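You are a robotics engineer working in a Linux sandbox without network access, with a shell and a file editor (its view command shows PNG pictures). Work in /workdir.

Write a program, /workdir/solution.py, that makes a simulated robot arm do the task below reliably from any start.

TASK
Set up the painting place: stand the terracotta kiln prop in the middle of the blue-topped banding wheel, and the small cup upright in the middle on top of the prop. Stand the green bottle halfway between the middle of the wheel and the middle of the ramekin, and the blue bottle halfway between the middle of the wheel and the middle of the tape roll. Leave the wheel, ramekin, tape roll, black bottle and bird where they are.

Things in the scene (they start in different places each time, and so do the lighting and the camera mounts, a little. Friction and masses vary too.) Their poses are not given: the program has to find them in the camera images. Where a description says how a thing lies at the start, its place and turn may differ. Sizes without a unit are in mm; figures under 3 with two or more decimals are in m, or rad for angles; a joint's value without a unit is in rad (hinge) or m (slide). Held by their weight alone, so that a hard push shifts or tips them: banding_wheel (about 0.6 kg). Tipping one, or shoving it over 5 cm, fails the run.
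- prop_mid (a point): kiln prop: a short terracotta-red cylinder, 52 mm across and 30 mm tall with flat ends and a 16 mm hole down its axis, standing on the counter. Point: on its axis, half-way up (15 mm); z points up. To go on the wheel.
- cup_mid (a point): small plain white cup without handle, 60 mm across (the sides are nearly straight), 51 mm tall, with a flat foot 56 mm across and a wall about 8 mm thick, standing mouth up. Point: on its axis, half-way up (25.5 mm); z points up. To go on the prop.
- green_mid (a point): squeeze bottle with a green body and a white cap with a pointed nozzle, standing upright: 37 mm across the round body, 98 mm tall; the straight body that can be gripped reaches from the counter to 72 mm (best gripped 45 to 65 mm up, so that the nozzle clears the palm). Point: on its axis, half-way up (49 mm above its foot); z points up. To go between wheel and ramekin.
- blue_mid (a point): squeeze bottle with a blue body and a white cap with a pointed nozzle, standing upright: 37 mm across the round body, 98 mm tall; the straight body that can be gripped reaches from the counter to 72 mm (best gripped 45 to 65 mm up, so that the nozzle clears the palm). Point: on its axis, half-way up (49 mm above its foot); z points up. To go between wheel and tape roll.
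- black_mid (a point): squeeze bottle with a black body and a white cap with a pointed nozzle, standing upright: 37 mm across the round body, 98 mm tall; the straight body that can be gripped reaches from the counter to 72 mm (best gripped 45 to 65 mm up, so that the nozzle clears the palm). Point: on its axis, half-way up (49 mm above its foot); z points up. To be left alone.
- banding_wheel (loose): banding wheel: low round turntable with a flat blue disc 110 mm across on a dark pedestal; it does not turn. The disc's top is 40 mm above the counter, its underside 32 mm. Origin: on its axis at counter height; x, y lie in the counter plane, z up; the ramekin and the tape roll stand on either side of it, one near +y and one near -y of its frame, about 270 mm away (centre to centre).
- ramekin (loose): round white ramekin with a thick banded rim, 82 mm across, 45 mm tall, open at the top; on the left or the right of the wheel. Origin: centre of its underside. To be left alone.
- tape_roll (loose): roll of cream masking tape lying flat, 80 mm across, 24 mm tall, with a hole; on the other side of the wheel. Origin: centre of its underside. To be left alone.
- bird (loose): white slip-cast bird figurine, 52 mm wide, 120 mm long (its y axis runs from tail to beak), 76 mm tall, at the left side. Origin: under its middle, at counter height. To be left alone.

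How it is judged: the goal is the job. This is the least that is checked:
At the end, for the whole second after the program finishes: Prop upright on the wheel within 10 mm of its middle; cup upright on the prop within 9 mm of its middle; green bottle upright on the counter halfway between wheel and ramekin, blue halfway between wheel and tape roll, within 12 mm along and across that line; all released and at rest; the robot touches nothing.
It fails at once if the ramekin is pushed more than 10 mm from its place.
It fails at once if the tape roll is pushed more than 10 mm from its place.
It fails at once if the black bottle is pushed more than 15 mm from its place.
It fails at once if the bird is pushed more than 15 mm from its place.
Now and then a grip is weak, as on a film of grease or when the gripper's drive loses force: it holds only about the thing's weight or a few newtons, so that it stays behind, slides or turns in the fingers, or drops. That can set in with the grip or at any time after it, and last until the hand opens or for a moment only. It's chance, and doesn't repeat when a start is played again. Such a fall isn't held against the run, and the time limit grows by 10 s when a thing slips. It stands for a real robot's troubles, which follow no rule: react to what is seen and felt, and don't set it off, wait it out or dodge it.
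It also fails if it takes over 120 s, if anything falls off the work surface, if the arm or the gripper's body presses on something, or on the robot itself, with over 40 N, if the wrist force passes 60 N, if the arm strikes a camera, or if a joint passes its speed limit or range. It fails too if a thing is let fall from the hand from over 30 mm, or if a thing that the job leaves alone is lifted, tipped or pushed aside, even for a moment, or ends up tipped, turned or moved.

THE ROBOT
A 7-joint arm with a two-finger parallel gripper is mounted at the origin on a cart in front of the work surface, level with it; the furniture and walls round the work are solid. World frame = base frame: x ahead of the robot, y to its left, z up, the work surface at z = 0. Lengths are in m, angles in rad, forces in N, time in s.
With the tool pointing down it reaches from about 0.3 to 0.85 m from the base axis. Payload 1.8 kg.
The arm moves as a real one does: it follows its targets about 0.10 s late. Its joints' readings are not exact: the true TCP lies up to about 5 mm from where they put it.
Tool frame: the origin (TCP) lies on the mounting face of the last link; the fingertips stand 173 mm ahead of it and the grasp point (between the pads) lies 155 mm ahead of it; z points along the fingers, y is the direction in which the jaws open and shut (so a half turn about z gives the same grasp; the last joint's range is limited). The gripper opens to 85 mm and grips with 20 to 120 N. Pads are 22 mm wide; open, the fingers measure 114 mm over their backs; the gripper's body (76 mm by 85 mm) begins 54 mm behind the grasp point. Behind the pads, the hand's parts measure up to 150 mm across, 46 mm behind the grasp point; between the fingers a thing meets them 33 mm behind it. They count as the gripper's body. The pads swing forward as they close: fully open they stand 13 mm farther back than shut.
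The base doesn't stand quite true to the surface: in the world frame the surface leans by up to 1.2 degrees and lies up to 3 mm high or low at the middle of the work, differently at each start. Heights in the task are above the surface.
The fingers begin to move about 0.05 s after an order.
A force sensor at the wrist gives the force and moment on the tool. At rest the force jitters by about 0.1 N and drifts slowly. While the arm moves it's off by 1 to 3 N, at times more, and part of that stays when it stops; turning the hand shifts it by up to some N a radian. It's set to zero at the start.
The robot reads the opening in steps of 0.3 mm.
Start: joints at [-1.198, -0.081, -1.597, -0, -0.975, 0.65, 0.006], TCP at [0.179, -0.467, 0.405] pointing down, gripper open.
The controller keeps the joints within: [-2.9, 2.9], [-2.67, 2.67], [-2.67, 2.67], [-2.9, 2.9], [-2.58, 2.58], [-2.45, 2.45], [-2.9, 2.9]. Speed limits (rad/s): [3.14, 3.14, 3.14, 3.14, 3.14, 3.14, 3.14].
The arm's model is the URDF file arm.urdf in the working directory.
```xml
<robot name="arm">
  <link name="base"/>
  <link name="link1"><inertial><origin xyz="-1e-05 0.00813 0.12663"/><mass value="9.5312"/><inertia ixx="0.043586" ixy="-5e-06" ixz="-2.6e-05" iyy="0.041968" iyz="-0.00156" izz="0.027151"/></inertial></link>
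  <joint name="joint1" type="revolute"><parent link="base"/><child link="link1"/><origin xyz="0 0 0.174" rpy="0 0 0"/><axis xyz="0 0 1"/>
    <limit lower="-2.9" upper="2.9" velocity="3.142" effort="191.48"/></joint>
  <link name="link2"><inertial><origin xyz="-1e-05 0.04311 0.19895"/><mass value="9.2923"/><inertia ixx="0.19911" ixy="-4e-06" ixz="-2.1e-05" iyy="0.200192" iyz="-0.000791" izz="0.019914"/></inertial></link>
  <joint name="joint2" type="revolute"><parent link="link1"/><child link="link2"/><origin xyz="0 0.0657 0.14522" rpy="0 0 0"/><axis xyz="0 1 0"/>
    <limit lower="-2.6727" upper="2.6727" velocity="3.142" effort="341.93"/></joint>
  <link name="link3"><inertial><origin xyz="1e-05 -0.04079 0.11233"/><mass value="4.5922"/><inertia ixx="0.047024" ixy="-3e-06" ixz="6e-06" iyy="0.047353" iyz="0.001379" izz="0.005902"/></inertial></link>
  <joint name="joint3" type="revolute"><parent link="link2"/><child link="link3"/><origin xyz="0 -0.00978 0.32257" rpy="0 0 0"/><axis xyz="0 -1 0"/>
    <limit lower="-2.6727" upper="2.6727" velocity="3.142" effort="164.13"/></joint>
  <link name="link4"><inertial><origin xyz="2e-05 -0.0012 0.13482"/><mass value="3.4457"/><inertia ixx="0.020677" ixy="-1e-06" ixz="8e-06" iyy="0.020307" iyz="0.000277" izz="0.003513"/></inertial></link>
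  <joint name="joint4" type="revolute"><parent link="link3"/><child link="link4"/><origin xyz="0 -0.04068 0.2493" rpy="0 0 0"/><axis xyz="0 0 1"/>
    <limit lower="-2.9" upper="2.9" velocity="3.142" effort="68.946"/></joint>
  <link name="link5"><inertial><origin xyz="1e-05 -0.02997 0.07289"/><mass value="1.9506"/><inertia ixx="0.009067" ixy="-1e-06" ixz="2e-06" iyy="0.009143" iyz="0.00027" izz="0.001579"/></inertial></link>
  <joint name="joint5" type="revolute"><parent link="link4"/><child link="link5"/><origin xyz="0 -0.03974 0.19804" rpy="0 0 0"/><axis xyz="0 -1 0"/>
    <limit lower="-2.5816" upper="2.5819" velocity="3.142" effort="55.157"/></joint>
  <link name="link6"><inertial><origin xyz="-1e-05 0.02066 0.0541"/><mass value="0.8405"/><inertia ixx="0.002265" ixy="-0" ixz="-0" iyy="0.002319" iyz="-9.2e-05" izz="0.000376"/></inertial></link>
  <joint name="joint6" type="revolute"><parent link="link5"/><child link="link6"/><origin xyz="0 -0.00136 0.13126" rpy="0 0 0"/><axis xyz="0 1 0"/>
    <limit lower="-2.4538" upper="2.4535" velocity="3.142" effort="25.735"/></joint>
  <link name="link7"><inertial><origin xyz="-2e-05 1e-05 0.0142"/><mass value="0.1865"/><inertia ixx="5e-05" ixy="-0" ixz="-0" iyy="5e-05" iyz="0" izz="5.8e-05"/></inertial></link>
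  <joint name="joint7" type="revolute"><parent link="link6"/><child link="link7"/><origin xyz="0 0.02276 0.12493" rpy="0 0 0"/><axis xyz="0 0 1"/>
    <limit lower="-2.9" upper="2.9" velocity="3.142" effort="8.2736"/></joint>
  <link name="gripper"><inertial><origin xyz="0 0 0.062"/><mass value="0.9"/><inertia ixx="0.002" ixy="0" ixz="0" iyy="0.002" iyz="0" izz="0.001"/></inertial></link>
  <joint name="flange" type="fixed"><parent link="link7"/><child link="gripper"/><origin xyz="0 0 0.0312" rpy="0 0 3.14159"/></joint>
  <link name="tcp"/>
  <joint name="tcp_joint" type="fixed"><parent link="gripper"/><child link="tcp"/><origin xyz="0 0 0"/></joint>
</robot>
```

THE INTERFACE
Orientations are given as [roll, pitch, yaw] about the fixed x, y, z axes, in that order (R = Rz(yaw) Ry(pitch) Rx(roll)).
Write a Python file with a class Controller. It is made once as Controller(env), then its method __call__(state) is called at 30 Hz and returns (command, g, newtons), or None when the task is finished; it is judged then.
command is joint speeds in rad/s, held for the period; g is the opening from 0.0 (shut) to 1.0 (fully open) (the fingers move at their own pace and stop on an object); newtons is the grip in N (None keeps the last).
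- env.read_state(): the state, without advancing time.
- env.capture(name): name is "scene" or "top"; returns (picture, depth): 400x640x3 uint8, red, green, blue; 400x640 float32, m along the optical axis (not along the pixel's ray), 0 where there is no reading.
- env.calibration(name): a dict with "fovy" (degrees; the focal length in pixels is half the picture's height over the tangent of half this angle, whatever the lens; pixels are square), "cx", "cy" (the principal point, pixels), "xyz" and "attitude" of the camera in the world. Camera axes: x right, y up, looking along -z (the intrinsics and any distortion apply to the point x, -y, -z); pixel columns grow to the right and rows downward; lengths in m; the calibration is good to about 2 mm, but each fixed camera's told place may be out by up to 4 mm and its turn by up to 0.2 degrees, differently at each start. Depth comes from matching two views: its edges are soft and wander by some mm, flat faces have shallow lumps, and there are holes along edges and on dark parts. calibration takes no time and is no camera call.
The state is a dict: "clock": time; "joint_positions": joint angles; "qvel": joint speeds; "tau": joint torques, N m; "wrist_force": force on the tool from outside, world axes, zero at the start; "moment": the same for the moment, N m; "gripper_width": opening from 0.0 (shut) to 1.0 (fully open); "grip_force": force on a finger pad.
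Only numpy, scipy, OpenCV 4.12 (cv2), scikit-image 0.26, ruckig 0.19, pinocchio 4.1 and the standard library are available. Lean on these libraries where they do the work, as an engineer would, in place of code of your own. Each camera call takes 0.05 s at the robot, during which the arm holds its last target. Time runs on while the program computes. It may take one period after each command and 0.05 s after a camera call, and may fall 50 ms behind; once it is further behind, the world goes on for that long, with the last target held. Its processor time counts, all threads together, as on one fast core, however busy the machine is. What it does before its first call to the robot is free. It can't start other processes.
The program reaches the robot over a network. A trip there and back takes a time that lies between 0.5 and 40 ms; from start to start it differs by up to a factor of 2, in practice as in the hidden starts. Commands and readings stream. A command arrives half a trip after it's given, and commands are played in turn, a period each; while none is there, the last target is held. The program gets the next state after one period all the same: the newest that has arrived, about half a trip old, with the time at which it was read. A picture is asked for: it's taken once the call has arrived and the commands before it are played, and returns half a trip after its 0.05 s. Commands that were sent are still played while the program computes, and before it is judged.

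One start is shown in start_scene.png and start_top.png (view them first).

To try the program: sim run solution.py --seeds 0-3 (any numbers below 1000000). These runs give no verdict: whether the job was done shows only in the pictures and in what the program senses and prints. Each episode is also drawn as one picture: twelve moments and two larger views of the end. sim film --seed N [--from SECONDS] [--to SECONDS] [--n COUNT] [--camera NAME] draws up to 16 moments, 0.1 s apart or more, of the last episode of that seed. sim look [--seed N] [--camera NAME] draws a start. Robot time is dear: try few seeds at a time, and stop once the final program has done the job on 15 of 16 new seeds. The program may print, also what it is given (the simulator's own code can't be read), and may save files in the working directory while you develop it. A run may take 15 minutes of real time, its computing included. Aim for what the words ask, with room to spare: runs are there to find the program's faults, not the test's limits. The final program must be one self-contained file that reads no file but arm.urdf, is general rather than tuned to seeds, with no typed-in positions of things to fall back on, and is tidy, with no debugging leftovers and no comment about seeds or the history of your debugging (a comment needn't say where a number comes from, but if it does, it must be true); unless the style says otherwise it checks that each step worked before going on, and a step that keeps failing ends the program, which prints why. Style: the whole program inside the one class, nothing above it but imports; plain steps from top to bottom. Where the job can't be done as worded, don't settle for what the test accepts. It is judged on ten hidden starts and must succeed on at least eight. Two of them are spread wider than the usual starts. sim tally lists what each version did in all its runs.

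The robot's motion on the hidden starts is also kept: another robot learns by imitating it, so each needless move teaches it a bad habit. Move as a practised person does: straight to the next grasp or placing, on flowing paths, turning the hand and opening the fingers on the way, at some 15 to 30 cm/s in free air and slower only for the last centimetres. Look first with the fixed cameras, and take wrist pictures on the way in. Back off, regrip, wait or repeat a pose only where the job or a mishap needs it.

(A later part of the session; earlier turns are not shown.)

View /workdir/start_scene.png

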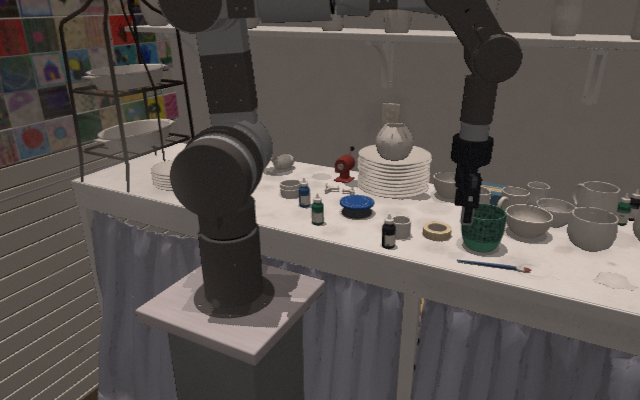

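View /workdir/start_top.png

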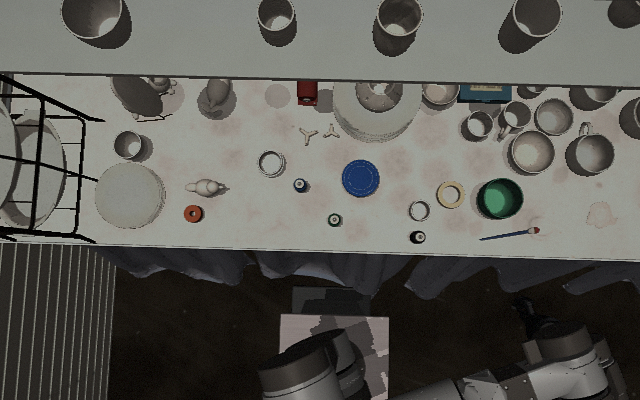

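View /workdir/pics/film_10_0.png

```bash
cd /workdir; cat > sh.py <<'E'
import sys,pickle,numpy as np,pinocchio as pin
np.set_printoptions(linewidth=220,suppress=True,precision=2,floatmode='fixed')
m=pin.buildModelFromUrdf('arm.urdf');da=m.createData();f=m.getFrameId('tcp')
d=pickle.load(open(f'logs/r{sys.argv[1]}.pkl','rb'))
def fk(q):
    pin.framesForwardKinematics(m,da,q);T=da.oMf[f];return d['lean'].T@(T.translation+T.rotation[:,2]*.155-d['origin'])
a,b=float(sys.argv[2]),float(sys.argv[3]);st=int(sys.argv[4]) if len(sys.argv)>4 else 1
for l in d['log'][::st]:
    if a<=l['clock']<=b:
        print('%.2f %-6s'%(l['clock'],l['tag'] or l['where'][-22:]),(l['pos']*1000).round().astype(int),'err',(fk(l['joint_positions'])-l['pos'])*1000,'o %.1f w %.1f gf %.2f'%(l['opening']*1000,l['gripper_width']*85,l['grip_force']),'Ft',l['rot'].T@l['wrist_force'],'M',l['rot'].T@l['moment']*10,'%d'%(l['cpu']*1000))
E
python sh.py 0 0 11
```

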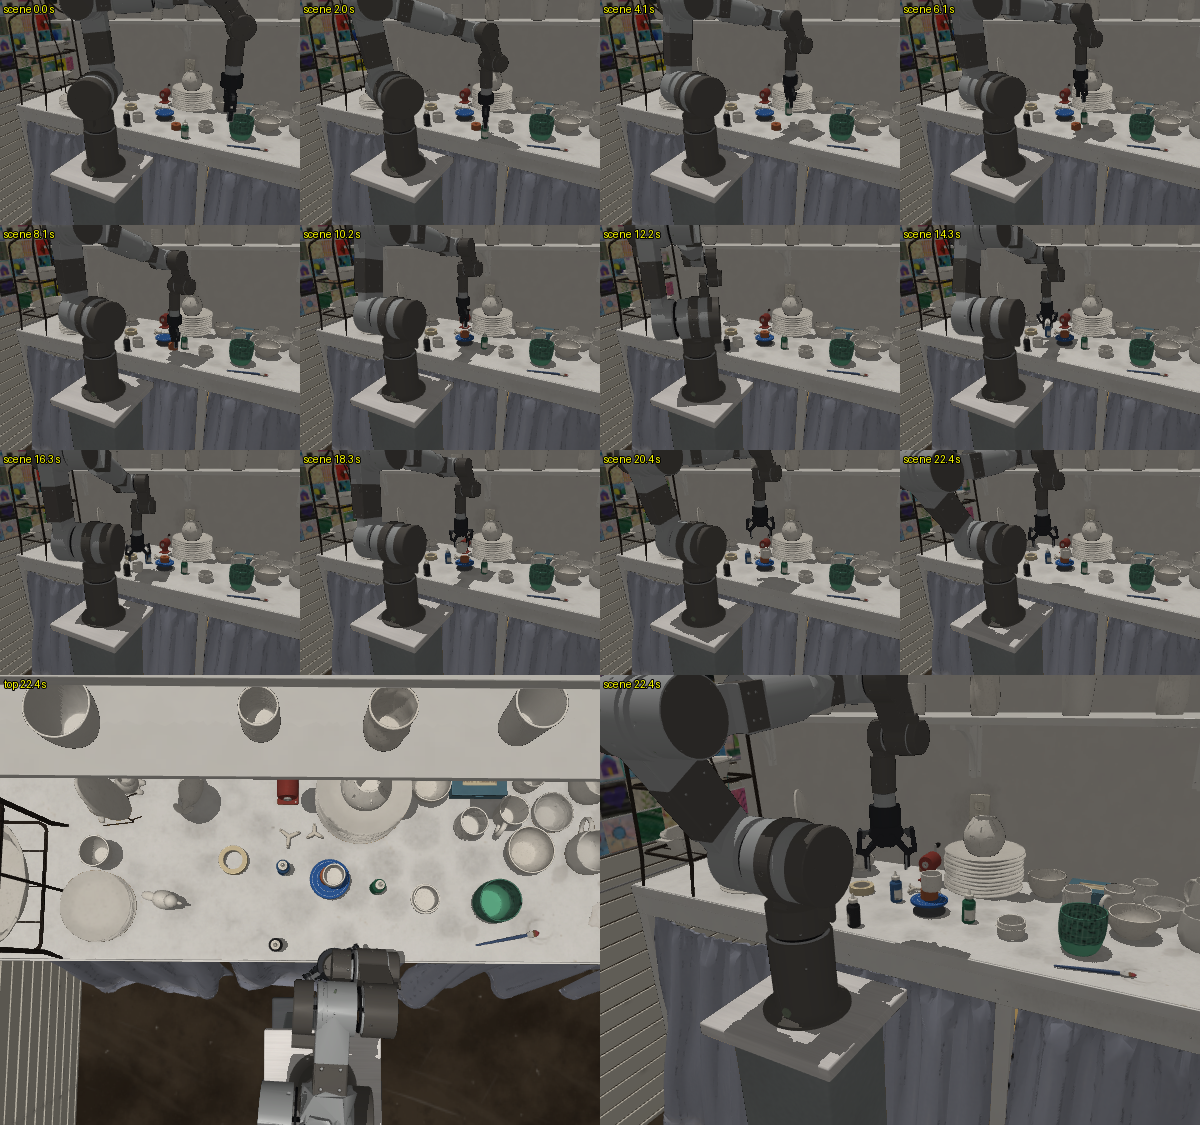

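```text
0.00 pick/follow [ 178 -458  245] err [-0.13 -0.15  0.00] o 85.0 w 85.1 gf 0.00 Ft [0.00 0.00 0.00] M [0.00 0.02 0.03] 453
0.33 pick/follow [ 178 -458  245] err [-0.25 -0.66  0.26] o 85.0 w 85.1 gf 0.00 Ft [ 0.04  0.10 -0.37] M [-0.03  0.15  0.07] 0
0.37 pick/follow [ 179 -457  245] err [-0.90 -1.21  0.12] o 85.0 w 85.1 gf 0.00 Ft [-0.27  0.14 -0.34] M [-0.02  0.12 -0.02] 0
0.40 pick/follow [ 180 -456  245] err [-2.05 -2.14 -0.30] o 85.0 w 85.1 gf 0.00 Ft [-0.29  0.34  0.07] M [0.00 0.01 0.08] 0
0.43 pick/follow [ 181 -454  245] err [-3.68 -3.93 -0.42] o 85.0 w 85.1 gf 0.00 Ft [-0.16  0.10  0.57] M [ 0.10 -0.16 -0.05] 0
0.47 pick/follow [ 183 -451  245] err [-5.74 -6.70 -0.09] o 85.0 w 85.1 gf 0.00 Ft [0.04 0.54 0.52] M [-0.28 -0.02  0.00] 0
0.50 pick/follow [ 186 -448  244] err [ -8.01 -10.11   0.72] o 85.0 w 85.1 gf 0.00 Ft [0.32 1.00 0.47] M [-0.67  0.30  0.03] 1
0.53 pick/follow [ 190 -443  244] err [-10.07 -13.68   2.17] o 85.0 w 85.1 gf 0.00 Ft [-1.00  0.96  2.17] M [-0.65 -0.37 -0.05] 0
0.57 pick/follow [ 194 -438  244] err [-11.74 -18.18   4.37] o 85.0 w 85.1 gf 0.00 Ft [-0.30  0.46  1.79] M [-0.55  0.19  0.01] 0
0.60 pick/follow [ 199 -433  243] err [-13.44 -22.64   6.76] o 85.0 w 85.1 gf 0.00 Ft [ 0.84  1.79 -0.22] M [-0.64  0.63  0.00] 0
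0.63 pick/follow [ 204 -426  243] err [-15.30 -26.21   8.76] o 85.0 w 85.1 gf 0.00 Ft [-0.21  1.25  0.13] M [-0.70  0.56 -0.07] 0
0.67 pick/follow [ 210 -419  242] err [-17.09 -28.78  10.13] o 85.0 w 85.1 gf 0.00 Ft [-0.01  0.81 -1.05] M [-0.66  0.38  0.06] 1
0.70 pick/follow [ 216 -412  241] err [-18.68 -30.68  11.11] o 85.0 w 85.1 gf 0.00 Ft [ 0.04  1.83 -0.32] M [-0.44  0.08  0.01] 0
0.73 pick/follow [ 222 -404  240] err [-19.95 -32.15  11.83] o 85.0 w 85.1 gf 0.00 Ft [0.66 2.36 0.00] M [-0.49 -0.02 -0.05] 0
0.77 pick/follow [ 228 -397  238] err [-20.85 -33.19  12.46] o 85.0 w 85.1 gf 0.00 Ft [ 0.06  2.97 -1.76] M [-0.43 -0.03 -0.02] 0
0.80 pick/follow [ 234 -389  237] err [-21.28 -33.77  13.06] o 85.0 w 85.1 gf 0.00 Ft [-0.44  1.12  0.99] M [-0.26 -0.03  0.02] 0
0.83 pick/follow [ 241 -381  235] err [-21.38 -33.94  13.67] o 69.0 w 85.1 gf 0.00 Ft [ 0.31  2.21 -0.05] M [-0.07 -0.14 -0.01] 0
0.87 pick/follow [ 247 -374  234] err [-21.34 -33.98  14.30] o 69.0 w 85.1 gf 0.00 Ft [0.64 0.78 0.98] M [ 0.03 -0.15 -0.03] 0
0.90 pick/follow [ 253 -366  232] err [-21.28 -33.99  14.93] o 69.0 w 83.5 gf 0.00 Ft [0.55 1.32 0.62] M [ 0.07 -0.21  0.02] 0
0.93 pick/follow [ 259 -358  230] err [-21.17 -33.95  15.53] o 69.0 w 79.4 gf 0.00 Ft [0.37 0.46 1.74] M [-0.06 -0.22  0.09] 0
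0.97 pick/follow [ 266 -351  228] err [-21.05 -33.91  16.15] o 69.0 w 75.0 gf 0.00 Ft [0.43 2.07 1.22] M [-0.08 -0.24  0.01] 0
1.00 pick/follow [ 272 -343  226] err [-20.79 -33.79  16.70] o 69.0 w 70.6 gf 0.00 Ft [-0.19 -0.45  1.18] M [-0.06 -0.27 -0.03] 1
1.03 pick/follow [ 278 -336  223] err [-20.49 -33.60  17.31] o 69.0 w 69.1 gf 0.00 Ft [-0.83 -0.72 -1.06] M [-0.03 -0.31  0.02] 0
1.07 pick/follow [ 284 -328  221] err [-20.20 -33.43  17.92] o 69.0 w 69.1 gf 0.00 Ft [-2.13 -0.44  0.01] M [ 0.10 -0.27  0.03] 0
1.10 pick/follow [ 290 -321  218] err [-19.92 -33.27  18.63] o 69.0 w 69.1 gf 0.00 Ft [ 0.05 -0.09  0.44] M [ 0.01 -0.29 -0.02] 0
1.13 pick/follow [ 296 -314  215] err [-19.65 -33.12  19.33] o 69.0 w 69.1 gf 0.00 Ft [-0.60 -1.02  0.32] M [ 0.03 -0.31 -0.04] 0
1.17 pick/follow [ 302 -306  212] err [-19.33 -32.95  20.13] o 69.0 w 69.1 gf 0.00 Ft [ 0.48 -0.56  1.00] M [ 0.02 -0.21 -0.02] 1
1.20 pick/follow [ 308 -299  208] err [-18.97 -32.73  20.99] o 69.0 w 69.1 gf 0.00 Ft [-0.87 -1.63  0.52] M [ 0.03 -0.19 -0.02] 0
1.23 pick/follow [ 314 -292  204] err [-18.60 -32.48  21.89] o 69.0 w 69.1 gf 0.00 Ft [-0.59 -0.36  0.18] M [ 0.05 -0.17  0.03] 1
1.27 pick/follow [ 320 -285  200] err [-18.27 -32.04  22.85] o 69.0 w 69.1 gf 0.00 Ft [-0.44  0.37  0.07] M [ 0.16 -0.10  0.01] 0
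1.30 pick/follow [ 326 -278  196] err [-18.09 -31.45  23.88] o 69.0 w 69.1 gf 0.00 Ft [-0.27  1.64  0.33] M [ 0.09 -0.24 -0.03] 0
1.33 pick/follow [ 331 -271  191] err [-18.07 -30.61  24.91] o 69.0 w 69.1 gf 0.00 Ft [-0.96  1.33  0.43] M [ 0.11 -0.12  0.07] 0
1.37 pick/follow [ 337 -264  186] err [-18.08 -29.54  26.02] o 69.0 w 69.1 gf 0.00 Ft [-2.42 -0.81  0.83] M [ 0.09 -0.26  0.01] 0
1.40 pick/follow [ 342 -258  181] err [-17.97 -28.49  27.28] o 69.0 w 69.1 gf 0.00 Ft [-2.26 -0.61  0.73] M [-0.11 -0.63 -0.09] 0
1.43 pick/follow [ 347 -252  175] err [-17.37 -27.72  28.86] o 69.0 w 69.1 gf 0.00 Ft [ 1.26 -0.22  1.04] M [ 0.02 -0.26  0.05] 0
1.47 pick/follow [ 352 -246  168] err [-16.45 -26.96  31.15] o 69.0 w 69.1 gf 0.00 Ft [-0.24 -0.12  0.73] M [-0.06 -0.59 -0.01] 0
1.50 pick/follow [ 357 -240  161] err [-15.02 -26.29  33.95] o 69.0 w 69.1 gf 0.00 Ft [-1.48 -1.02 -0.49] M [ 0.04 -0.66 -0.12] 0
1.53 pick/follow [ 361 -235  154] err [-13.23 -25.60  36.51] o 69.0 w 69.1 gf 0.00 Ft [-1.19  0.02 -0.19] M [ 0.19 -0.16 -0.06] 0
1.57 pick/follow [ 365 -230  146] err [-11.59 -24.50  38.64] o 69.0 w 69.1 gf 0.00 Ft [-0.35  0.36 -0.82] M [ 0.22 -0.13  0.06] 0
1.60 pick/follow [ 368 -226  138] err [-10.08 -22.90  40.42] o 69.0 w 69.1 gf 0.00 Ft [-1.37 -0.88 -1.10] M [ 0.30 -0.39 -0.03] 0
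1.63 pick/follow [ 371 -222  129] err [ -8.54 -21.00  42.05] o 69.0 w 69.1 gf 0.00 Ft [-0.39 -0.70 -1.89] M [ 0.31 -0.52 -0.01] 0
1.67 pick/follow [ 374 -219  120] err [ -6.77 -19.01  43.51] o 69.0 w 69.1 gf 0.00 Ft [ 0.93 -1.03 -0.58] M [ 0.33 -0.61 -0.07] 0
1.70 pick/follow [ 376 -217  111] err [ -4.79 -16.95  44.65] o 69.0 w 69.1 gf 0.00 Ft [-0.56 -0.66 -0.18] M [ 0.27 -0.47 -0.07] 0
1.73 pick/follow [ 378 -215  102] err [ -2.70 -14.80  45.13] o 69.0 w 69.1 gf 0.00 Ft [-1.01 -2.08 -0.39] M [ 0.38 -0.44 -0.10] 0
1.77 pick/follow [ 379 -213   93] err [ -0.66 -12.64  44.76] o 69.0 w 69.1 gf 0.00 Ft [-2.62 -1.02  0.75] M [ 0.44 -0.50  0.01] 0
1.80 pick/follow [ 379 -212   85] err [  1.18 -10.59  43.35] o 69.0 w 69.1 gf 0.00 Ft [-1.60 -0.10  0.38] M [ 0.45 -0.44  0.08] 0
1.83 pick/follow [ 380 -212   79] err [ 2.62 -8.69 40.87] o 69.0 w 69.1 gf 0.00 Ft [-0.65 -0.93  0.14] M [ 0.48 -0.51 -0.02] 0
1.87 pick/follow [ 380 -211   73] err [ 3.62 -7.10 37.60] o 69.0 w 69.1 gf 0.00 Ft [ 0.36 -1.35  0.31] M [ 0.47 -0.60 -0.07] 0
1.90 pick/follow [ 380 -211   68] err [ 4.23 -5.79 33.80] o 69.0 w 69.1 gf 0.00 Ft [ 0.13 -1.10  0.75] M [ 0.32 -0.40 -0.04] 0
1.93 pick/follow [ 380 -211   64] err [ 4.50 -4.84 29.69] o 69.0 w 69.1 gf 0.00 Ft [ 0.03 -1.69  0.52] M [ 0.15 -0.46 -0.08] 0
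1.97 pick/follow [ 380 -211   61] err [ 4.73 -4.20 25.53] o 69.0 w 69.1 gf 0.00 Ft [ 0.84 -0.79  1.36] M [ 0.08 -0.63 -0.03] 0
2.00 pick/follow [ 380 -211   59] err [ 5.16 -4.00 21.54] o 69.0 w 69.1 gf 0.00 Ft [-0.03 -0.26  0.76] M [ 0.07 -0.43  0.01] 1
2.03 pick/follow [ 380 -211   58] err [ 5.51 -4.05 17.84] o 69.0 w 69.1 gf 0.00 Ft [-0.23 -1.36  0.95] M [ 0.07 -0.30 -0.08] 0
2.07 pick/follow [ 380 -211   57] err [ 5.75 -4.20 14.63] o 69.0 w 69.1 gf 0.00 Ft [ 0.48 -0.13  1.48] M [-0.07 -0.26 -0.01] 0
2.10 pick/follow [ 380 -211   57] err [ 5.99 -4.36 12.20] o 69.0 w 69.1 gf 0.00 Ft [-0.23  0.17  0.52] M [-0.08 -0.26 -0.03] 0
2.13 pick/follow [ 380 -211   57] err [ 6.33 -4.50 10.58] o 69.0 w 69.1 gf 0.00 Ft [-0.34  0.26  0.64] M [-0.14 -0.30 -0.05] 0
2.17 settle [ 380 -211   57] err [ 6.75 -4.64  9.66] o 69.0 w 69.1 gf 0.00 Ft [-0.37  0.23  1.06] M [-0.04 -0.40  0.01] 0
2.20 settle [ 380 -211   57] err [ 7.25 -4.87  9.38] o 69.0 w 69.1 gf 0.00 Ft [-0.24  0.46  0.50] M [ 0.03 -0.34 -0.08] 0
2.23 settle [ 380 -211   57] err [ 7.77 -5.15  9.43] o 69.0 w 69.1 gf 0.00 Ft [-0.43 -0.04  0.18] M [-0.09 -0.30 -0.05] 0
2.27 settle [ 380 -211   57] err [ 8.18 -5.37  9.58] o 69.0 w 69.1 gf 0.00 Ft [-0.15 -0.04 -0.21] M [ 0.02 -0.20  0.05] 0
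2.30 settle [ 380 -211   57] err [ 8.40 -5.42  9.65] o 69.0 w 69.1 gf 0.00 Ft [-0.36 -0.01  0.00] M [-0.07 -0.24  0.02] 0
2.33 settle [ 380 -211   57] err [ 8.37 -5.37  9.55] o 69.0 w 69.1 gf 0.00 Ft [-0.55 -0.31  0.15] M [-0.03 -0.31 -0.04] 0
2.37 close  [ 380 -211   57] err [ 8.30 -5.29  9.46] o 67.0 w 69.1 gf 0.00 Ft [-0.48  0.31  0.56] M [-0.15 -0.38 -0.01] 0
2.40 close  [ 380 -211   57] err [ 8.24 -5.19  9.43] o 65.0 w 69.1 gf 0.00 Ft [-0.48  0.17  0.32] M [-0.20 -0.41  0.04] 0
2.43 close  [ 380 -211   57] err [ 8.37 -5.26  9.41] o 63.0 w 67.8 gf 0.00 Ft [-0.19 -0.03  0.49] M [-0.07 -0.26 -0.01] 0
2.47 close  [ 380 -211   57] err [ 8.44 -5.27  9.39] o 61.0 w 66.0 gf 0.00 Ft [-0.13 -0.24  0.22] M [ 0.09 -0.17 -0.07] 0
2.50 close  [ 380 -211   57] err [ 8.21 -5.17  9.20] o 59.0 w 63.9 gf 0.00 Ft [-0.20  0.30  0.21] M [-0.09 -0.29 -0.02] 0
2.53 close  [ 380 -211   57] err [ 8.10 -5.08  9.04] o 57.0 w 61.9 gf 0.00 Ft [-0.37  0.66  0.25] M [-0.14 -0.36 -0.04] 0
2.57 close  [ 380 -211   57] err [ 8.06 -5.00  8.89] o 55.0 w 59.8 gf 0.00 Ft [-0.06  0.00  0.26] M [-0.02 -0.29 -0.03] 0
2.60 close  [ 380 -211   57] err [ 8.12 -5.03  8.82] o 53.0 w 58.0 gf 0.00 Ft [-0.05  0.09  0.24] M [-0.09 -0.26  0.00] 0
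2.63 close  [ 380 -211   57] err [ 8.10 -5.03  8.66] o 51.0 w 55.9 gf 0.00 Ft [-0.17 -0.01  0.22] M [-0.02 -0.25  0.01] 0
2.67 close  [ 380 -211   57] err [ 8.00 -4.96  8.49] o 49.0 w 53.9 gf 0.00 Ft [-0.10 -0.06  0.40] M [-0.01 -0.28 -0.07] 0
2.70 close  [ 380 -211   57] err [ 7.94 -4.91  8.42] o 47.0 w 51.8 gf 0.00 Ft [-0.41 -0.11  0.56] M [-0.02 -0.25 -0.05] 0
2.73 close  [ 380 -211   57] err [ 7.87 -4.87  8.35] o 45.0 w 50.0 gf 0.00 Ft [-0.25 -0.09  0.55] M [-0.04 -0.33  0.06] 0
2.77 close  [ 380 -211   57] err [ 7.90 -4.85  8.29] o 43.0 w 47.9 gf 0.00 Ft [-0.38 -0.31  0.52] M [-0.09 -0.34  0.07] 0
2.80 close  [ 380 -211   57] err [ 7.79 -4.88  8.25] o 41.0 w 45.9 gf 0.00 Ft [0.07 0.28 0.53] M [-0.46 -0.18 -0.04] 0
2.83 close  [ 380 -211   57] err [ 7.78 -4.92  8.28] o 39.0 w 43.8 gf 0.01 Ft [-0.12  0.38  0.18] M [-0.54 -0.18 -0.03] 0
2.87 close  [ 380 -211   57] err [ 7.82 -4.91  8.25] o 37.0 w 42.0 gf 0.00 Ft [0.00 0.49 0.20] M [-0.31 -0.20  0.02] 0
2.90 close  [ 380 -211   57] err [ 7.78 -4.87  8.22] o 35.0 w 40.0 gf 0.00 Ft [0.18 0.27 0.26] M [-0.44 -0.13  0.05] 0
2.93 close  [ 380 -211   57] err [ 7.76 -4.87  8.21] o 33.0 w 37.9 gf 0.01 Ft [-0.07  0.30  0.29] M [-0.48 -0.17  0.05] 0
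2.97 close  [ 380 -211   57] err [ 7.81 -4.90  8.22] o 31.0 w 35.8 gf 5.68 Ft [ 0.10  0.19 -3.66] M [-0.87  0.03 -0.03] 0
3.00 close  [ 380 -211   57] err [ 7.89 -5.00  8.49] o 0.0 w 34.8 gf 41.15 Ft [-0.01  1.32 -0.71] M [-1.41 -1.18 -0.02] 0
3.03 close  [ 380 -211   57] err [ 8.30 -5.15  8.47] o 0.0 w 34.8 gf 40.63 Ft [ 1.03 -0.26 -5.70] M [-0.79  0.47 -0.03] 0
3.07 close  [ 380 -211   57] err [ 8.28 -5.09  8.50] o 0.0 w 34.8 gf 40.12 Ft [-0.18 -0.09 -1.85] M [-0.22 -0.16  0.04] 0
3.10 close  [ 380 -211   57] err [ 8.27 -5.12  8.50] o 0.0 w 34.8 gf 40.16 Ft [-0.14 -0.45 -1.79] M [ 0.15 -0.13  0.05] 0
3.13 move   [ 380 -211   57] err [ 8.31 -5.15  8.31] o 0.0 w 34.8 gf 40.19 Ft [ 0.04 -0.01 -2.25] M [-0.44 -0.07 -0.00] 12
3.17 move   [ 380 -211   58] err [ 8.29 -5.11  7.91] o 0.0 w 34.8 gf 40.19 Ft [-0.06  0.02 -2.16] M [-0.07 -0.09  0.02] 1
3.20 move   [ 380 -211   59] err [ 8.27 -5.13  6.99] o 0.0 w 34.8 gf 40.19 Ft [ 0.18 -0.05 -2.30] M [-0.04 -0.14  0.02] 0
3.23 move   [ 380 -211   60] err [ 8.28 -5.12  5.40] o 0.0 w 34.8 gf 40.19 Ft [ 0.18 -0.03 -2.05] M [-0.30 -0.07 -0.05] 0
3.27 move   [ 380 -211   63] err [ 8.26 -5.12  2.90] o 0.0 w 34.8 gf 40.19 Ft [ 0.06 -0.28 -2.34] M [-0.12 -0.08  0.08] 0
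3.30 move   [ 381 -211   66] err [ 8.26 -5.12 -0.49] o 0.0 w 34.8 gf 40.19 Ft [ 0.11 -0.18 -2.27] M [-0.21 -0.13  0.01] 0
3.33 move   [ 381 -211   71] err [ 8.01 -4.92 -4.99] o 0.0 w 34.8 gf 40.17 Ft [ 0.22 -0.26 -1.22] M [-0.09 -0.05  0.05] 0
3.37 move   [ 382 -212   76] err [  6.82  -4.15 -10.25] o 0.0 w 34.8 gf 39.90 Ft [ 1.79 -0.95  1.97] M [1.00 1.08 0.05] 0
3.40 move   [ 383 -213   82] err [  3.12  -1.97 -15.55] o 0.0 w 34.8 gf 39.92 Ft [0.90 0.17 2.21] M [ 0.39  0.21 -0.04] 0
3.43 move   [ 386 -214   89] err [ -2.44   1.14 -19.87] o 0.0 w 34.8 gf 39.93 Ft [-1.26  0.90  2.10] M [-0.88 -1.12  0.03] 0
3.47 move   [ 391 -216   96] err [ -8.03   3.95 -22.46] o 0.0 w 34.8 gf 39.93 Ft [-1.97  1.56  3.34] M [-1.39 -1.82 -0.05] 1
3.50 move   [ 397 -218  102] err [-12.73   5.52 -22.91] o 0.0 w 34.8 gf 39.94 Ft [-2.23  0.47  3.99] M [-1.30 -1.80 -0.09] 0
3.53 move   [ 404 -220  108] err [-16.43   5.57 -21.42] o 0.0 w 34.8 gf 39.95 Ft [-1.23 -0.01  3.80] M [-1.14 -1.52 -0.06] 0
3.57 move   [ 412 -222  114] err [-19.36   4.15 -18.53] o 0.0 w 34.8 gf 39.95 Ft [1.10 1.07 1.81] M [-0.47 -0.80 -0.04] 0
3.60 move   [ 421 -222  119] err [-22.23   1.80 -14.66] o 0.0 w 34.8 gf 39.95 Ft [-0.97  2.15  2.87] M [-1.34 -0.16  0.03] 0
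3.63 move   [ 430 -222  123] err [-24.44  -0.74 -10.29] o 0.0 w 34.8 gf 39.95 Ft [-0.72  2.82  2.46] M [-1.27 -0.45 -0.03] 0
3.67 move   [ 439 -222  126] err [-25.93  -3.51  -6.29] o 0.0 w 34.8 gf 39.96 Ft [0.92 0.96 0.31] M [-0.19  0.73 -0.03] 0
3.70 move   [ 449 -220  129] err [-27.86  -6.05  -3.08] o 0.0 w 34.8 gf 39.96 Ft [ 0.77  1.43 -0.96] M [-0.75 -0.16 -0.01] 0
3.73 move   [ 458 -218  131] err [-29.25  -8.81  -0.64] o 0.0 w 34.8 gf 39.96 Ft [ 0.19  1.44 -0.29] M [-1.00 -0.16 -0.03] 0
3.77 move   [ 468 -215  132] err [-29.71 -11.71   1.52] o 0.0 w 34.8 gf 39.96 Ft [ 1.01  0.92 -0.15] M [-0.81  0.11  0.05] 0
3.80 move   [ 477 -211  133] err [-29.58 -14.67   3.66] o 0.0 w 34.8 gf 39.96 Ft [ 1.46  0.38 -0.45] M [-0.59  0.14 -0.00] 1
3.83 move   [ 486 -206  133] err [-28.98 -17.55   5.87] o 0.0 w 34.8 gf 39.96 Ft [ 1.55 -0.16 -0.25] M [-0.54  0.19  0.05] 0
3.87 move   [ 494 -201  132] err [-27.93 -20.36   8.21] o 0.0 w 34.8 gf 39.96 Ft [ 0.96 -0.74  1.02] M [-0.37  0.34 -0.01] 1
3.90 move   [ 502 -195  131] err [-26.49 -22.96  10.64] o 0.0 w 34.8 gf 39.96 Ft [1.48 0.80 2.25] M [-0.43  0.25 -0.02] 0
3.93 move   [ 509 -188  128] err [-24.64 -25.31  13.28] o 0.0 w 34.8 gf 39.96 Ft [-0.82  0.76  1.97] M [-0.37  0.27 -0.03] 1
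3.97 move   [ 516 -182  125] err [-22.37 -27.33  16.06] o 0.0 w 34.8 gf 39.96 Ft [0.25 0.91 1.08] M [-0.29  0.33 -0.04] 0
4.00 move   [ 521 -175  121] err [-19.54 -28.84  19.15] o 0.0 w 34.8 gf 39.96 Ft [-1.17  0.96  0.69] M [-0.15  0.37 -0.07] 0
4.03 move   [ 526 -168  116] err [-16.24 -29.65  22.44] o 0.0 w 34.8 gf 39.96 Ft [-0.63  0.82 -0.86] M [-0.01  0.34 -0.10] 0
4.07 move   [ 530 -161  110] err [-12.54 -29.47  25.73] o 0.0 w 34.8 gf 39.96 Ft [ 1.26  0.62 -1.87] M [ 0.10  0.33 -0.06] 0
4.10 move   [ 532 -156  104] err [ -8.55 -28.05  28.86] o 0.0 w 34.8 gf 39.96 Ft [ 1.79 -0.27  0.12] M [0.51 0.68 0.01] 0
4.13 move   [ 534 -151   97] err [ -5.06 -25.07  31.46] o 0.0 w 34.8 gf 39.95 Ft [3.09 1.67 0.48] M [0.64 0.52 0.00] 0
4.17 move   [ 534 -148   90] err [ -2.04 -20.74  33.03] o 0.0 w 34.8 gf 39.95 Ft [ 1.16  1.03 -0.01] M [ 0.61 -0.44 -0.01] 0
4.20 down   [ 535 -146   84] err [  0.79 -15.80  33.44] o 0.0 w 34.8 gf 39.95 Ft [ 0.72 -0.60  0.06] M [ 0.76 -0.88 -0.05] 0
4.23 down   [ 535 -146   78] err [  3.77 -11.09  33.20] o 0.0 w 34.8 gf 39.95 Ft [-0.80  0.02  0.69] M [ 0.79 -1.42 -0.07] 0
4.27 down   [ 535 -145   74] err [ 6.86 -7.52 32.31] o 0.0 w 34.8 gf 39.95 Ft [ 0.25 -0.87  0.12] M [ 1.33 -0.70 -0.04] 0
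< truncated lines 121-199 >
...0.56 -0.43] M [-0.08 -0.42 -0.03] 0
6.93 close  [ 456 -132   25] err [10.75 -3.35  9.99] o 80.0 w 84.0 gf 0.00 Ft [-0.66  0.30 -0.23] M [-0.16 -0.54 -0.09] 0
6.97 close  [ 456 -132   25] err [10.48 -3.31  9.78] o 78.0 w 82.7 gf 0.00 Ft [-0.67  0.60  0.27] M [-0.10 -0.47 -0.06] 0
7.00 close  [ 456 -132   25] err [10.27 -3.30  9.62] o 76.0 w 80.9 gf 0.00 Ft [-0.75  0.23  0.25] M [-0.18 -0.43 -0.08] 0
7.03 close  [ 456 -132   25] err [10.12 -3.30  9.52] o 74.0 w 78.9 gf 0.00 Ft [-0.15  0.50  0.23] M [-0.19 -0.52 -0.12] 0
7.07 close  [ 456 -132   25] err [10.02 -3.30  9.34] o 72.0 w 76.8 gf 0.00 Ft [-0.53  0.44  0.11] M [-0.17 -0.39 -0.07] 0
7.10 close  [ 456 -132   25] err [ 9.82 -3.27  9.11] o 70.0 w 75.0 gf 0.00 Ft [-0.57  0.07  0.05] M [-0.10 -0.38 -0.04] 0
7.13 close  [ 456 -132   25] err [ 9.57 -3.19  8.90] o 68.0 w 73.0 gf 0.00 Ft [-0.89  0.53  0.03] M [-0.20 -0.54 -0.04] 0
7.17 close  [ 456 -132   25] err [ 9.41 -3.17  8.71] o 66.0 w 70.9 gf 0.00 Ft [-0.77  0.13 -0.14] M [-0.09 -0.37 -0.01] 0
7.20 close  [ 456 -132   25] err [ 9.35 -3.18  8.60] o 64.0 w 68.8 gf 0.00 Ft [-0.66  0.28  0.29] M [-0.07 -0.52 -0.04] 0
7.23 close  [ 456 -132   25] err [ 9.30 -3.15  8.53] o 62.0 w 67.0 gf 0.00 Ft [-0.75  0.17  0.27] M [-0.11 -0.44 -0.04] 0
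7.27 close  [ 456 -132   25] err [ 9.34 -3.16  8.46] o 60.0 w 65.0 gf 0.00 Ft [-0.77  0.37  0.34] M [-0.02 -0.38 -0.02] 0
7.30 close  [ 456 -132   25] err [ 9.32 -3.15  8.41] o 58.0 w 62.9 gf 0.00 Ft [-0.50  0.18  0.27] M [-0.06 -0.34 -0.06] 0
7.33 close  [ 456 -132   25] err [ 9.30 -3.12  8.37] o 56.0 w 60.8 gf 0.00 Ft [-0.53  0.26  0.36] M [-0.03 -0.40 -0.01] 0
7.37 close  [ 456 -132   25] err [ 9.20 -3.17  8.33] o 54.0 w 59.0 gf 0.44 Ft [-0.49  0.51 -0.61] M [-1.72 -0.43 -0.30] 0
7.40 close  [ 456 -132   25] err [ 9.11 -3.18  8.35] o 52.0 w 57.0 gf 0.04 Ft [-0.84  0.93 -0.32] M [-0.74 -0.64 -0.05] 0
7.43 close  [ 456 -132   25] err [ 9.11 -3.22  8.30] o 50.0 w 54.9 gf 0.03 Ft [-0.66  0.90  0.12] M [-0.68 -0.44  0.03] 0
7.47 close  [ 456 -132   25] err [ 9.15 -3.18  8.27] o 48.0 w 52.8 gf 0.02 Ft [-0.70  1.00  0.17] M [-0.61 -0.45  0.01] 0
7.50 close  [ 456 -132   25] err [ 9.22 -3.18  8.26] o 46.0 w 50.8 gf 0.37 Ft [-0.56  0.97 -0.09] M [ 0.22 -0.39  0.04] 0
7.53 close  [ 456 -132   25] err [ 9.31 -3.16  8.69] o 0.0 w 49.5 gf 39.83 Ft [-2.45  0.67 -3.64] M [-0.80 -3.13 -0.29] 0
7.57 close  [ 456 -132   25] err [10.28 -3.51  8.80] o 0.0 w 49.2 gf 42.03 Ft [ 0.92 -0.44  1.05] M [ 0.32  1.14 -0.05] 0
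7.60 close  [ 456 -132   25] err [10.36 -3.50  8.72] o 0.0 w 49.2 gf 42.24 Ft [-0.31  0.01 -0.91] M [ 0.04 -0.41  0.03] 0
7.63 close  [ 456 -132   25] err [10.38 -3.51  8.72] o 0.0 w 49.2 gf 42.63 Ft [-0.01 -0.30 -3.37] M [ 0.59  0.19 -0.10] 0
7.67 move   [ 456 -132   25] err [10.39 -3.47  8.51] o 0.0 w 49.2 gf 42.51 Ft [ 0.08  0.14 -2.97] M [-0.72  0.42 -0.07] 12
7.70 move   [ 456 -132   26] err [10.37 -3.47  8.10] o 0.0 w 49.2 gf 42.53 Ft [-0.17 -0.17 -2.91] M [ 0.14 -0.11 -0.04] 0
7.73 move   [ 456 -132   27] err [10.36 -3.46  7.19] o 0.0 w 49.2 gf 42.53 Ft [-0.16 -0.35 -2.85] M [ 0.31  0.11 -0.17] 0
7.77 move   [ 456 -132   28] err [10.34 -3.47  5.57] o 0.0 w 49.2 gf 42.53 Ft [ 0.14  0.04 -2.89] M [-0.55  0.36 -0.07] 0
7.80 move   [ 456 -132   31] err [10.39 -3.49  3.11] o 0.0 w 49.2 gf 42.54 Ft [-0.11 -0.47 -2.83] M [ 0.27  0.11 -0.08] 0
7.83 move   [ 456 -132   34] err [10.38 -3.53 -0.31] o 0.0 w 49.2 gf 42.53 Ft [-0.13 -0.12 -3.04] M [ 0.03  0.10 -0.05] 0
7.87 move   [ 456 -132   38] err [10.58 -4.23 -4.72] o 0.0 w 49.2 gf 42.37 Ft [ 0.20 -0.14 -1.33] M [ 0.03  0.50 -0.06] 0
7.90 move   [ 456 -130   44] err [10.52 -6.04 -9.58] o 0.0 w 49.2 gf 42.07 Ft [ 0.53 -1.17  1.84] M [ 0.82  1.08 -0.02] 0
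7.93 move   [ 455 -126   49] err [  8.83  -8.88 -13.89] o 0.0 w 49.2 gf 42.06 Ft [-1.47 -0.84  2.15] M [ 0.00  0.01 -0.09] 0
7.97 move   [ 455 -121   54] err [  6.64 -13.19 -16.73] o 0.0 w 49.2 gf 42.06 Ft [-1.18  0.62  2.85] M [-0.49 -0.75 -0.02] 0
8.00 move   [ 454 -115   60] err [  4.89 -18.94 -17.85] o 0.0 w 49.2 gf 42.06 Ft [-0.89  2.48  2.86] M [-1.15 -0.44 -0.02] 0
8.03 move   [ 455 -107   65] err [  3.77 -25.06 -17.36] o 0.0 w 49.2 gf 42.06 Ft [0.84 3.24 3.03] M [-1.94  0.52  0.05] 0
8.07 move   [456 -99  69] err [  3.08 -30.01 -15.81] o 0.0 w 49.2 gf 42.08 Ft [-0.95  1.86  1.76] M [-1.79  0.67 -0.09] 0
8.10 move   [458 -90  74] err [  2.20 -33.43 -13.72] o 0.0 w 49.2 gf 42.09 Ft [0.56 1.21 0.12] M [-0.76  0.58 -0.02] 0
8.13 move   [461 -82  78] err [  0.35 -35.61 -11.73] o 0.0 w 49.2 gf 42.09 Ft [0.58 2.03 0.53] M [-0.71  0.70  0.00] 0
8.17 move   [465 -73  82] err [ -2.68 -36.44 -10.20] o 0.0 w 49.2 gf 42.09 Ft [-0.81  2.48 -0.01] M [-0.80  0.27 -0.01] 0
8.20 move   [469 -65  85] err [ -6.44 -36.07  -9.06] o 0.0 w 49.2 gf 42.10 Ft [-2.38  1.91  0.59] M [-0.95 -0.54 -0.03] 0
8.23 move   [475 -57  88] err [-10.08 -35.02  -7.94] o 0.0 w 49.2 gf 42.10 Ft [-1.77  1.17  0.03] M [-0.98 -1.05 -0.04] 0
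8.27 move   [481 -50  91] err [-13.33 -33.69  -6.73] o 0.0 w 49.2 gf 42.10 Ft [-0.96  0.61  1.46] M [-0.85 -1.27 -0.10] 0
8.30 move   [488 -43  94] err [-15.91 -32.16  -5.22] o 0.0 w 49.2 gf 42.10 Ft [0.15 0.45 1.42] M [-0.36 -0.91 -0.02] 0
8.33 move   [495 -36  96] err [-18.50 -30.31  -3.07] o 0.0 w 49.2 gf 42.10 Ft [0.88 2.30 0.61] M [-0.68 -0.78 -0.06] 0
8.37 move   [503 -31  97] err [-20.96 -28.00  -0.43] o 0.0 w 49.2 gf 42.10 Ft [-0.77  3.02  0.66] M [-0.55 -1.31 -0.03] 0
8.40 move   [512 -26  98] err [-23.11 -25.42   2.09] o 0.0 w 49.2 gf 42.10 Ft [-0.27  0.40 -1.35] M [ 0.26 -0.66 -0.04] 0
8.43 move   [521 -22  99] err [-25.49 -22.44   4.19] o 0.0 w 49.2 gf 42.10 Ft [-1.63  2.55  0.31] M [-0.42 -1.22 -0.01] 0
8.47 move   [529 -19  99] err [-26.93 -19.12   6.20] o 0.0 w 49.2 gf 42.10 Ft [-2.28  2.06  0.78] M [-0.32 -1.40  0.00] 0
8.50 move   [537 -17  98] err [-27.04 -15.54   8.32] o 0.0 w 49.2 gf 42.10 Ft [-1.82  0.48  0.73] M [-0.05 -1.28 -0.01] 0
8.53 move   [545 -16  96] err [-25.61 -11.89  10.68] o 0.0 w 49.2 gf 42.10 Ft [-2.33 -0.49  1.57] M [ 0.31 -1.21 -0.04] 0
8.57 move   [551 -16  94] err [-22.82  -8.58  13.04] o 0.0 w 49.2 gf 42.10 Ft [-0.03 -0.71  2.03] M [ 0.57 -0.90 -0.09] 1
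8.60 down   [556 -16  92] err [-18.95  -5.74  15.33] o 0.0 w 49.2 gf 42.10 Ft [ 0.12 -0.48  1.25] M [ 0.84 -0.58 -0.07] 0
8.63 down   [560 -16  88] err [-14.49  -3.63  17.48] o 0.0 w 49.2 gf 42.10 Ft [1.50 0.04 1.84] M [ 1.06 -0.39 -0.04] 0
8.67 down   [561 -16  84] err [-9.10 -2.45 19.52] o 0.0 w 49.2 gf 42.09 Ft [ 0.86 -0.37  1.65] M [ 1.05 -0.07 -0.05] 0
8.70 down   [561 -16  81] err [-3.39 -2.21 20.58] o 0.0 w 49.2 gf 42.09 Ft [ 0.82 -0.04  0.11] M [ 0.98  0.05 -0.02] 0
8.73 down   [561 -16  77] err [ 1.23 -2.51 20.46] o 0.0 w 49.2 gf 42.09 Ft [ 0.85 -1.92 -0.31] M [ 0.97  0.28 -0.02] 0
8.77 down   [561 -16  75] err [ 4.33 -3.01 19.07] o 0.0 w 49.2 gf 42.08 Ft [ 2.40 -2.56  1.11] M [ 1.46  1.41 -0.01] 0
8.80 down   [561 -16  73] err [ 4.79 -3.19 16.66] o 0.0 w 49.2 gf 42.08 Ft [ 1.43 -1.47  1.68] M [ 0.99  1.25 -0.03] 1
8.83 down   [561 -16  72] err [ 3.42 -2.88 13.88] o 0.0 w 49.2 gf 42.08 Ft [-0.75  0.59  3.25] M [-0.31 -0.26 -0.04] 0
8.87 down   [561 -16  71] err [ 2.45 -2.51 11.90] o 0.0 w 49.2 gf 42.07 Ft [-2.38  1.65  3.85] M [-0.96 -1.64 -0.04] 2
8.90 down   [561 -16  70] err [ 3.42 -2.63 11.50] o 0.0 w 49.2 gf 42.07 Ft [-0.98  1.47  3.10] M [-0.83 -1.09 -0.01] 0
8.93 down   [561 -16  69] err [ 5.82 -2.85 12.49] o 0.0 w 49.2 gf 42.07 Ft [-1.55  1.98  1.28] M [-0.53 -0.29 -0.12] 0
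8.97 down   [561 -16  69] err [ 8.54 -2.83 13.91] o 0.0 w 49.2 gf 42.08 Ft [ 0.76  1.20 -0.24] M [ 0.24  0.41 -0.02] 0
9.00 down   [561 -16  68] err [10.23 -2.48 14.86] o 0.0 w 49.2 gf 42.08 Ft [ 0.65 -0.03 -0.05] M [ 0.60  0.49 -0.06] 0
9.03 down   [561 -16  67] err [10.49 -2.15 15.10] o 0.0 w 49.2 gf 42.08 Ft [ 0.09  0.24 -0.08] M [ 0.27 -0.09 -0.05] 0
9.07 down   [561 -16  66] err [10.01 -1.92 14.99] o 0.0 w 49.2 gf 42.08 Ft [-0.70  1.02  1.06] M [-0.22 -0.50 -0.09] 0
9.10 down   [561 -16  65] err [ 9.66 -1.80 14.73] o 0.0 w 49.2 gf 42.08 Ft [-0.77  0.93  1.15] M [-0.31 -0.50 -0.07] 0
9.13 down   [561 -16  64] err [ 9.51 -1.64 14.44] o 0.0 w 49.2 gf 42.08 Ft [-0.22  0.54  0.72] M [-0.30 -0.40 -0.04] 0
9.17 down   [561 -16  64] err [ 9.51 -1.45 14.12] o 0.0 w 49.2 gf 42.08 Ft [-0.23  0.24  1.30] M [-0.11 -0.26 -0.04] 0
9.20 down   [561 -16  63] err [ 9.48 -1.32 13.78] o 0.0 w 49.2 gf 42.08 Ft [0.01 0.50 1.45] M [-0.10 -0.29 -0.04] 2
9.23 down   [561 -16  62] err [ 9.41 -1.19 13.51] o 0.0 w 49.2 gf 42.08 Ft [-0.68  0.36  1.43] M [-0.12 -0.38 -0.01] 0
9.27 down   [561 -16  61] err [ 9.27 -1.13 13.17] o 0.0 w 49.2 gf 42.08 Ft [-0.06  0.02  1.11] M [-0.05 -0.40 -0.15] 0
9.30 open   [561 -16  61] err [ 9.23 -1.06 12.61] o 76.0 w 49.2 gf 42.76 Ft [-1.55  1.17 -7.06] M [-3.15 -3.37 -0.02] 0
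9.33 open   [561 -16  61] err [ 9.83 -1.14 12.63] o 76.0 w 49.2 gf 43.42 Ft [ -0.24   0.71 -11.82] M [-5.23 -2.39  0.08] 0
9.37 open   [561 -16  61] err [10.29 -1.10 12.38] o 76.0 w 50.8 gf 3.09 Ft [-0.88  1.19 -0.95] M [-1.01 -0.81 -0.02] 0
9.40 open   [561 -16  61] err [10.84 -0.96 11.03] o 76.0 w 55.2 gf 0.00 Ft [ 0.21 -0.32 -0.73] M [ 0.73  0.39 -0.03] 0
9.43 open   [561 -16  61] err [ 9.61 -0.85  9.65] o 76.0 w 60.1 gf 0.00 Ft [-0.77 -0.09 -0.00] M [-0.09 -0.43 -0.02] 0
9.47 open   [561 -16  61] err [ 8.50 -0.83  8.84] o 76.0 w 64.7 gf 0.00 Ft [-0.86  1.48  0.51] M [-0.86 -0.89 -0.07] 0
9.50 open   [561 -16  61] err [ 8.71 -0.86  8.65] o 76.0 w 69.3 gf 0.00 Ft [-0.62  0.62  0.52] M [-0.14 -0.35 -0.09] 0
9.53 open   [561 -16  61] err [ 9.06 -0.89  8.86] o 76.0 w 74.0 gf 0.00 Ft [-0.01 -0.00  0.48] M [-0.00 -0.07 -0.10] 0
9.57 open   [561 -16  61] err [ 9.14 -0.87  9.12] o 76.0 w 75.8 gf 0.00 Ft [-0.25  0.37 -0.18] M [-0.11 -0.41 -0.03] 0
9.60 open   [561 -16  61] err [ 9.25 -0.83  9.13] o 76.0 w 76.0 gf 0.00 Ft [-0.08  0.14 -0.36] M [ 0.00 -0.26 -0.10] 0
9.63 open   [561 -16  61] err [ 9.12 -0.82  8.94] o 76.0 w 76.0 gf 0.00 Ft [ 0.15 -0.10  0.02] M [-0.05 -0.19  0.00] 0
9.67 open   [561 -16  61] err [ 8.71 -0.81  8.72] o 76.0 w 76.0 gf 0.00 Ft [-0.39  0.84  0.06] M [-0.31 -0.46 -0.02] 0
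9.70 move   [561 -16  61] err [ 8.72 -0.81  8.52] o 76.0 w 76.0 gf 0.00 Ft [-0.51  0.61  0.25] M [-0.33 -0.46  0.02] 10
9.73 move   [561 -16  62] err [ 8.98 -0.84  8.27] o 76.0 w 76.0 gf 0.00 Ft [-0.31  0.35  0.29] M [-0.14 -0.20 -0.03] 0
9.77 move   [561 -16  63] err [ 9.14 -0.79  7.54] o 76.0 w 76.0 gf 0.00 Ft [-0.52  0.39 -0.10] M [-0.09 -0.36 -0.05] 1
9.80 move   [561 -16  64] err [ 9.13 -0.83  5.93] o 76.0 w 76.0 gf 0.00 Ft [-0.42  0.30  0.02] M [-0.21 -0.35 -0.03] 0
9.83 move   [561 -16  67] err [ 9.06 -0.81  3.32] o 76.0 w 76.0 gf 0.00 Ft [-0.33  0.38 -0.04] M [-0.00 -0.28 -0.11] 0
9.87 move   [561 -16  70] err [ 8.80 -0.83 -0.26] o 76.0 w 76.0 gf 0.00 Ft [-0.50  0.63  0.45] M [-0.23 -0.34 -0.02] 0
9.90 move   [561 -16  75] err [ 8.80 -0.81 -4.75] o 76.0 w 76.0 gf 0.00 Ft [-0.71  0.52  0.48] M [-0.27 -0.32 -0.06] 0
9.93 move   [561 -16  80] err [ 8.67 -0.81 -9.90] o 76.0 w 76.0 gf 0.00 Ft [-0.10 -0.43  1.15] M [ 0.58  0.24 -0.07] 0
9.97 move   [562 -16  86] err [  6.96  -1.09 -15.19] o 76.0 w 76.0 gf 0.00 Ft [-1.21  0.48  2.41] M [ 0.31  0.16 -0.01] 0
10.00 move   [562 -14  93] err [  4.05  -2.68 -19.75] o 76.0 w 76.0 gf 0.00 Ft [-1.86  0.11  2.73] M [-0.63 -0.61 -0.02] 0
10.03 move   [562 -11 101] err [  1.94  -5.95 -22.74] o 76.0 w 76.0 gf 0.00 Ft [-2.31 -0.49  3.59] M [-0.74 -0.93 -0.10] 0
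10.07 move   [563  -6 108] err [  1.48 -10.88 -23.59] o 76.0 w 76.0 gf 0.00 Ft [-1.73  0.41  3.16] M [-0.87 -0.65 -0.02] 0
10.10 move   [563   0 114] err [  2.63 -16.65 -22.50] o 76.0 w 76.0 gf 0.00 Ft [0.71 0.89 1.64] M [-1.01 -0.04 -0.06] 0
10.13 move   [563   8 121] err [  4.89 -22.04 -20.10] o 76.0 w 76.0 gf 0.00 Ft [0.69 0.71 3.12] M [-1.16  0.69  0.05] 1
10.17 move   [563  15 127] err [  7.55 -26.12 -17.12] o 76.0 w 76.0 gf 0.00 Ft [-1.08  0.75  0.49] M [-0.84  0.83  0.04] 1
10.20 move   [562  23 133] err [ 10.13 -28.61 -14.13] o 76.0 w 76.0 gf 0.00 Ft [-0.55  0.19  0.48] M [-0.56  0.64 -0.07] 0
10.23 move   [561  32 139] err [ 12.16 -29.88 -11.59] o 76.0 w 76.0 gf 0.00 Ft [-2.63  0.85 -0.93] M [-0.18  0.47 -0.07] 1
10.27 move   [560  40 144] err [ 13.65 -30.50  -9.68] o 76.0 w 76.0 gf 0.00 Ft [-0.98  1.71  0.37] M [-0.04  0.24  0.03] 0
10.30 move   [558  49 149] err [ 14.67 -30.82  -8.40] o 76.0 w 76.0 gf 0.00 Ft [ 0.75  0.94 -1.16] M [-0.07  0.02  0.04] 0
10.33 move   [556  57 154] err [ 15.35 -30.98  -7.52] o 76.0 w 76.0 gf 0.00 Ft [1.09 0.36 1.12] M [-0.14 -0.21 -0.05] 0
10.37 move   [554  66 158] err [ 15.84 -30.97  -6.90] o 76.0 w 76.0 gf 0.00 Ft [1.17 1.62 1.59] M [-0.15 -0.28 -0.02] 0
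10.40 move   [552  74 163] err [ 16.39 -30.87  -6.27] o 76.0 w 76.0 gf 0.00 Ft [-1.95  0.27 -0.64] M [-0.12 -0.32 -0.02] 0
10.43 move   [549  83 167] err [ 16.93 -30.55  -5.58] o 76.0 w 76.0 gf 0.00 Ft [-0.21 -0.75 -0.48] M [-0.12 -0.41 -0.04] 0
10.47 move   [547  91 171] err [ 17.44 -30.10  -4.77] o 69.0 w 76.0 gf 0.00 Ft [ 0.05 -1.03  0.32] M [ 0.03 -0.40 -0.05] 0
10.50 move   [544  99 175] err [ 17.86 -29.36  -3.81] o 69.0 w 76.0 gf 0.00 Ft [ 0.24  1.11 -1.79] M [-0.15 -0.38 -0.04] 0
10.53 move   [541 107 178] err [ 18.23 -28.40  -2.74] o 69.0 w 74.5 gf 0.00 Ft [ 0.49  0.64 -1.18] M [-0.13 -0.51 -0.12] 0
10.57 move   [539 115 181] err [ 18.49 -27.29  -1.61] o 69.0 w 70.4 gf 0.00 Ft [-0.74  1.26 -0.21] M [ 0.03 -0.41 -0.06] 0
10.60 move   [536 122 184] err [ 18.67 -26.19  -0.59] o 69.0 w 69.1 gf 0.00 Ft [ 0.08  1.15 -0.15] M [ 0.06 -0.55 -0.10] 0
10.63 move   [533 129 187] err [ 18.83 -25.24   0.38] o 69.0 w 69.1 gf 0.00 Ft [ 1.01  2.59 -0.19] M [ 0.11 -0.56 -0.03] 0
10.67 move   [530 136 189] err [ 19.00 -24.48   1.24] o 69.0 w 69.1 gf 0.00 Ft [ 0.32  1.72 -2.50] M [ 0.14 -0.55 -0.09] 0
10.70 move   [527 143 191] err [ 19.21 -23.88   2.01] o 69.0 w 69.1 gf 0.00 Ft [ 0.76  1.82 -2.35] M [ 0.03 -0.68 -0.07] 0
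10.73 move   [523 150 193] err [ 19.46 -23.52   2.68] o 69.0 w 69.1 gf 0.00 Ft [-0.20  1.98 -0.56] M [ 0.02 -0.67 -0.12] 0
10.77 move   [520 157 195] err [ 19.79 -23.31   3.34] o 69.0 w 69.1 gf 0.00 Ft [-3.42  1.69 -1.04] M [ 0.00 -0.64 -0.13] 1
10.80 move   [516 165 197] err [ 20.19 -23.27   4.01] o 69.0 w 69.1 gf 0.00 Ft [-4.42  2.72 -0.46] M [ 0.07 -0.76 -0.14] 1
10.83 move   [512 172 199] err [ 20.88 -23.31   4.92] o 69.0 w 69.1 gf 0.00 Ft [-2.95  1.46  1.50] M [-0.03 -0.83 -0.15] 0
10.87 move   [508 179 200] err [ 21.87 -23.53   6.09] o 69.0 w 69.1 gf 0.00 Ft [-4.15  1.56  0.58] M [ 0.03 -0.87 -0.22] 0
10.90 move   [504 187 201] err [ 23.21 -23.88   7.53] o 69.0 w 69.1 gf 0.00 Ft [-1.10  2.35  0.56] M [-0.11 -0.85 -0.18] 0
10.93 move   [499 195 202] err [ 24.83 -24.32   9.35] o 69.0 w 69.1 gf 0.00 Ft [-2.18  2.50  0.81] M [-0.10 -0.81 -0.20] 0
10.97 move   [494 203 202] err [ 26.67 -24.75  11.52] o 69.0 w 69.1 gf 0.00 Ft [-1.31  0.27  0.65] M [-0.19 -0.88 -0.17] 0
11.00 move   [489 211 202] err [ 28.64 -25.04  13.99] o 69.0 w 69.1 gf 0.00 Ft [-1.80  1.45  0.42] M [-0.26 -0.66 -0.12] 0
```

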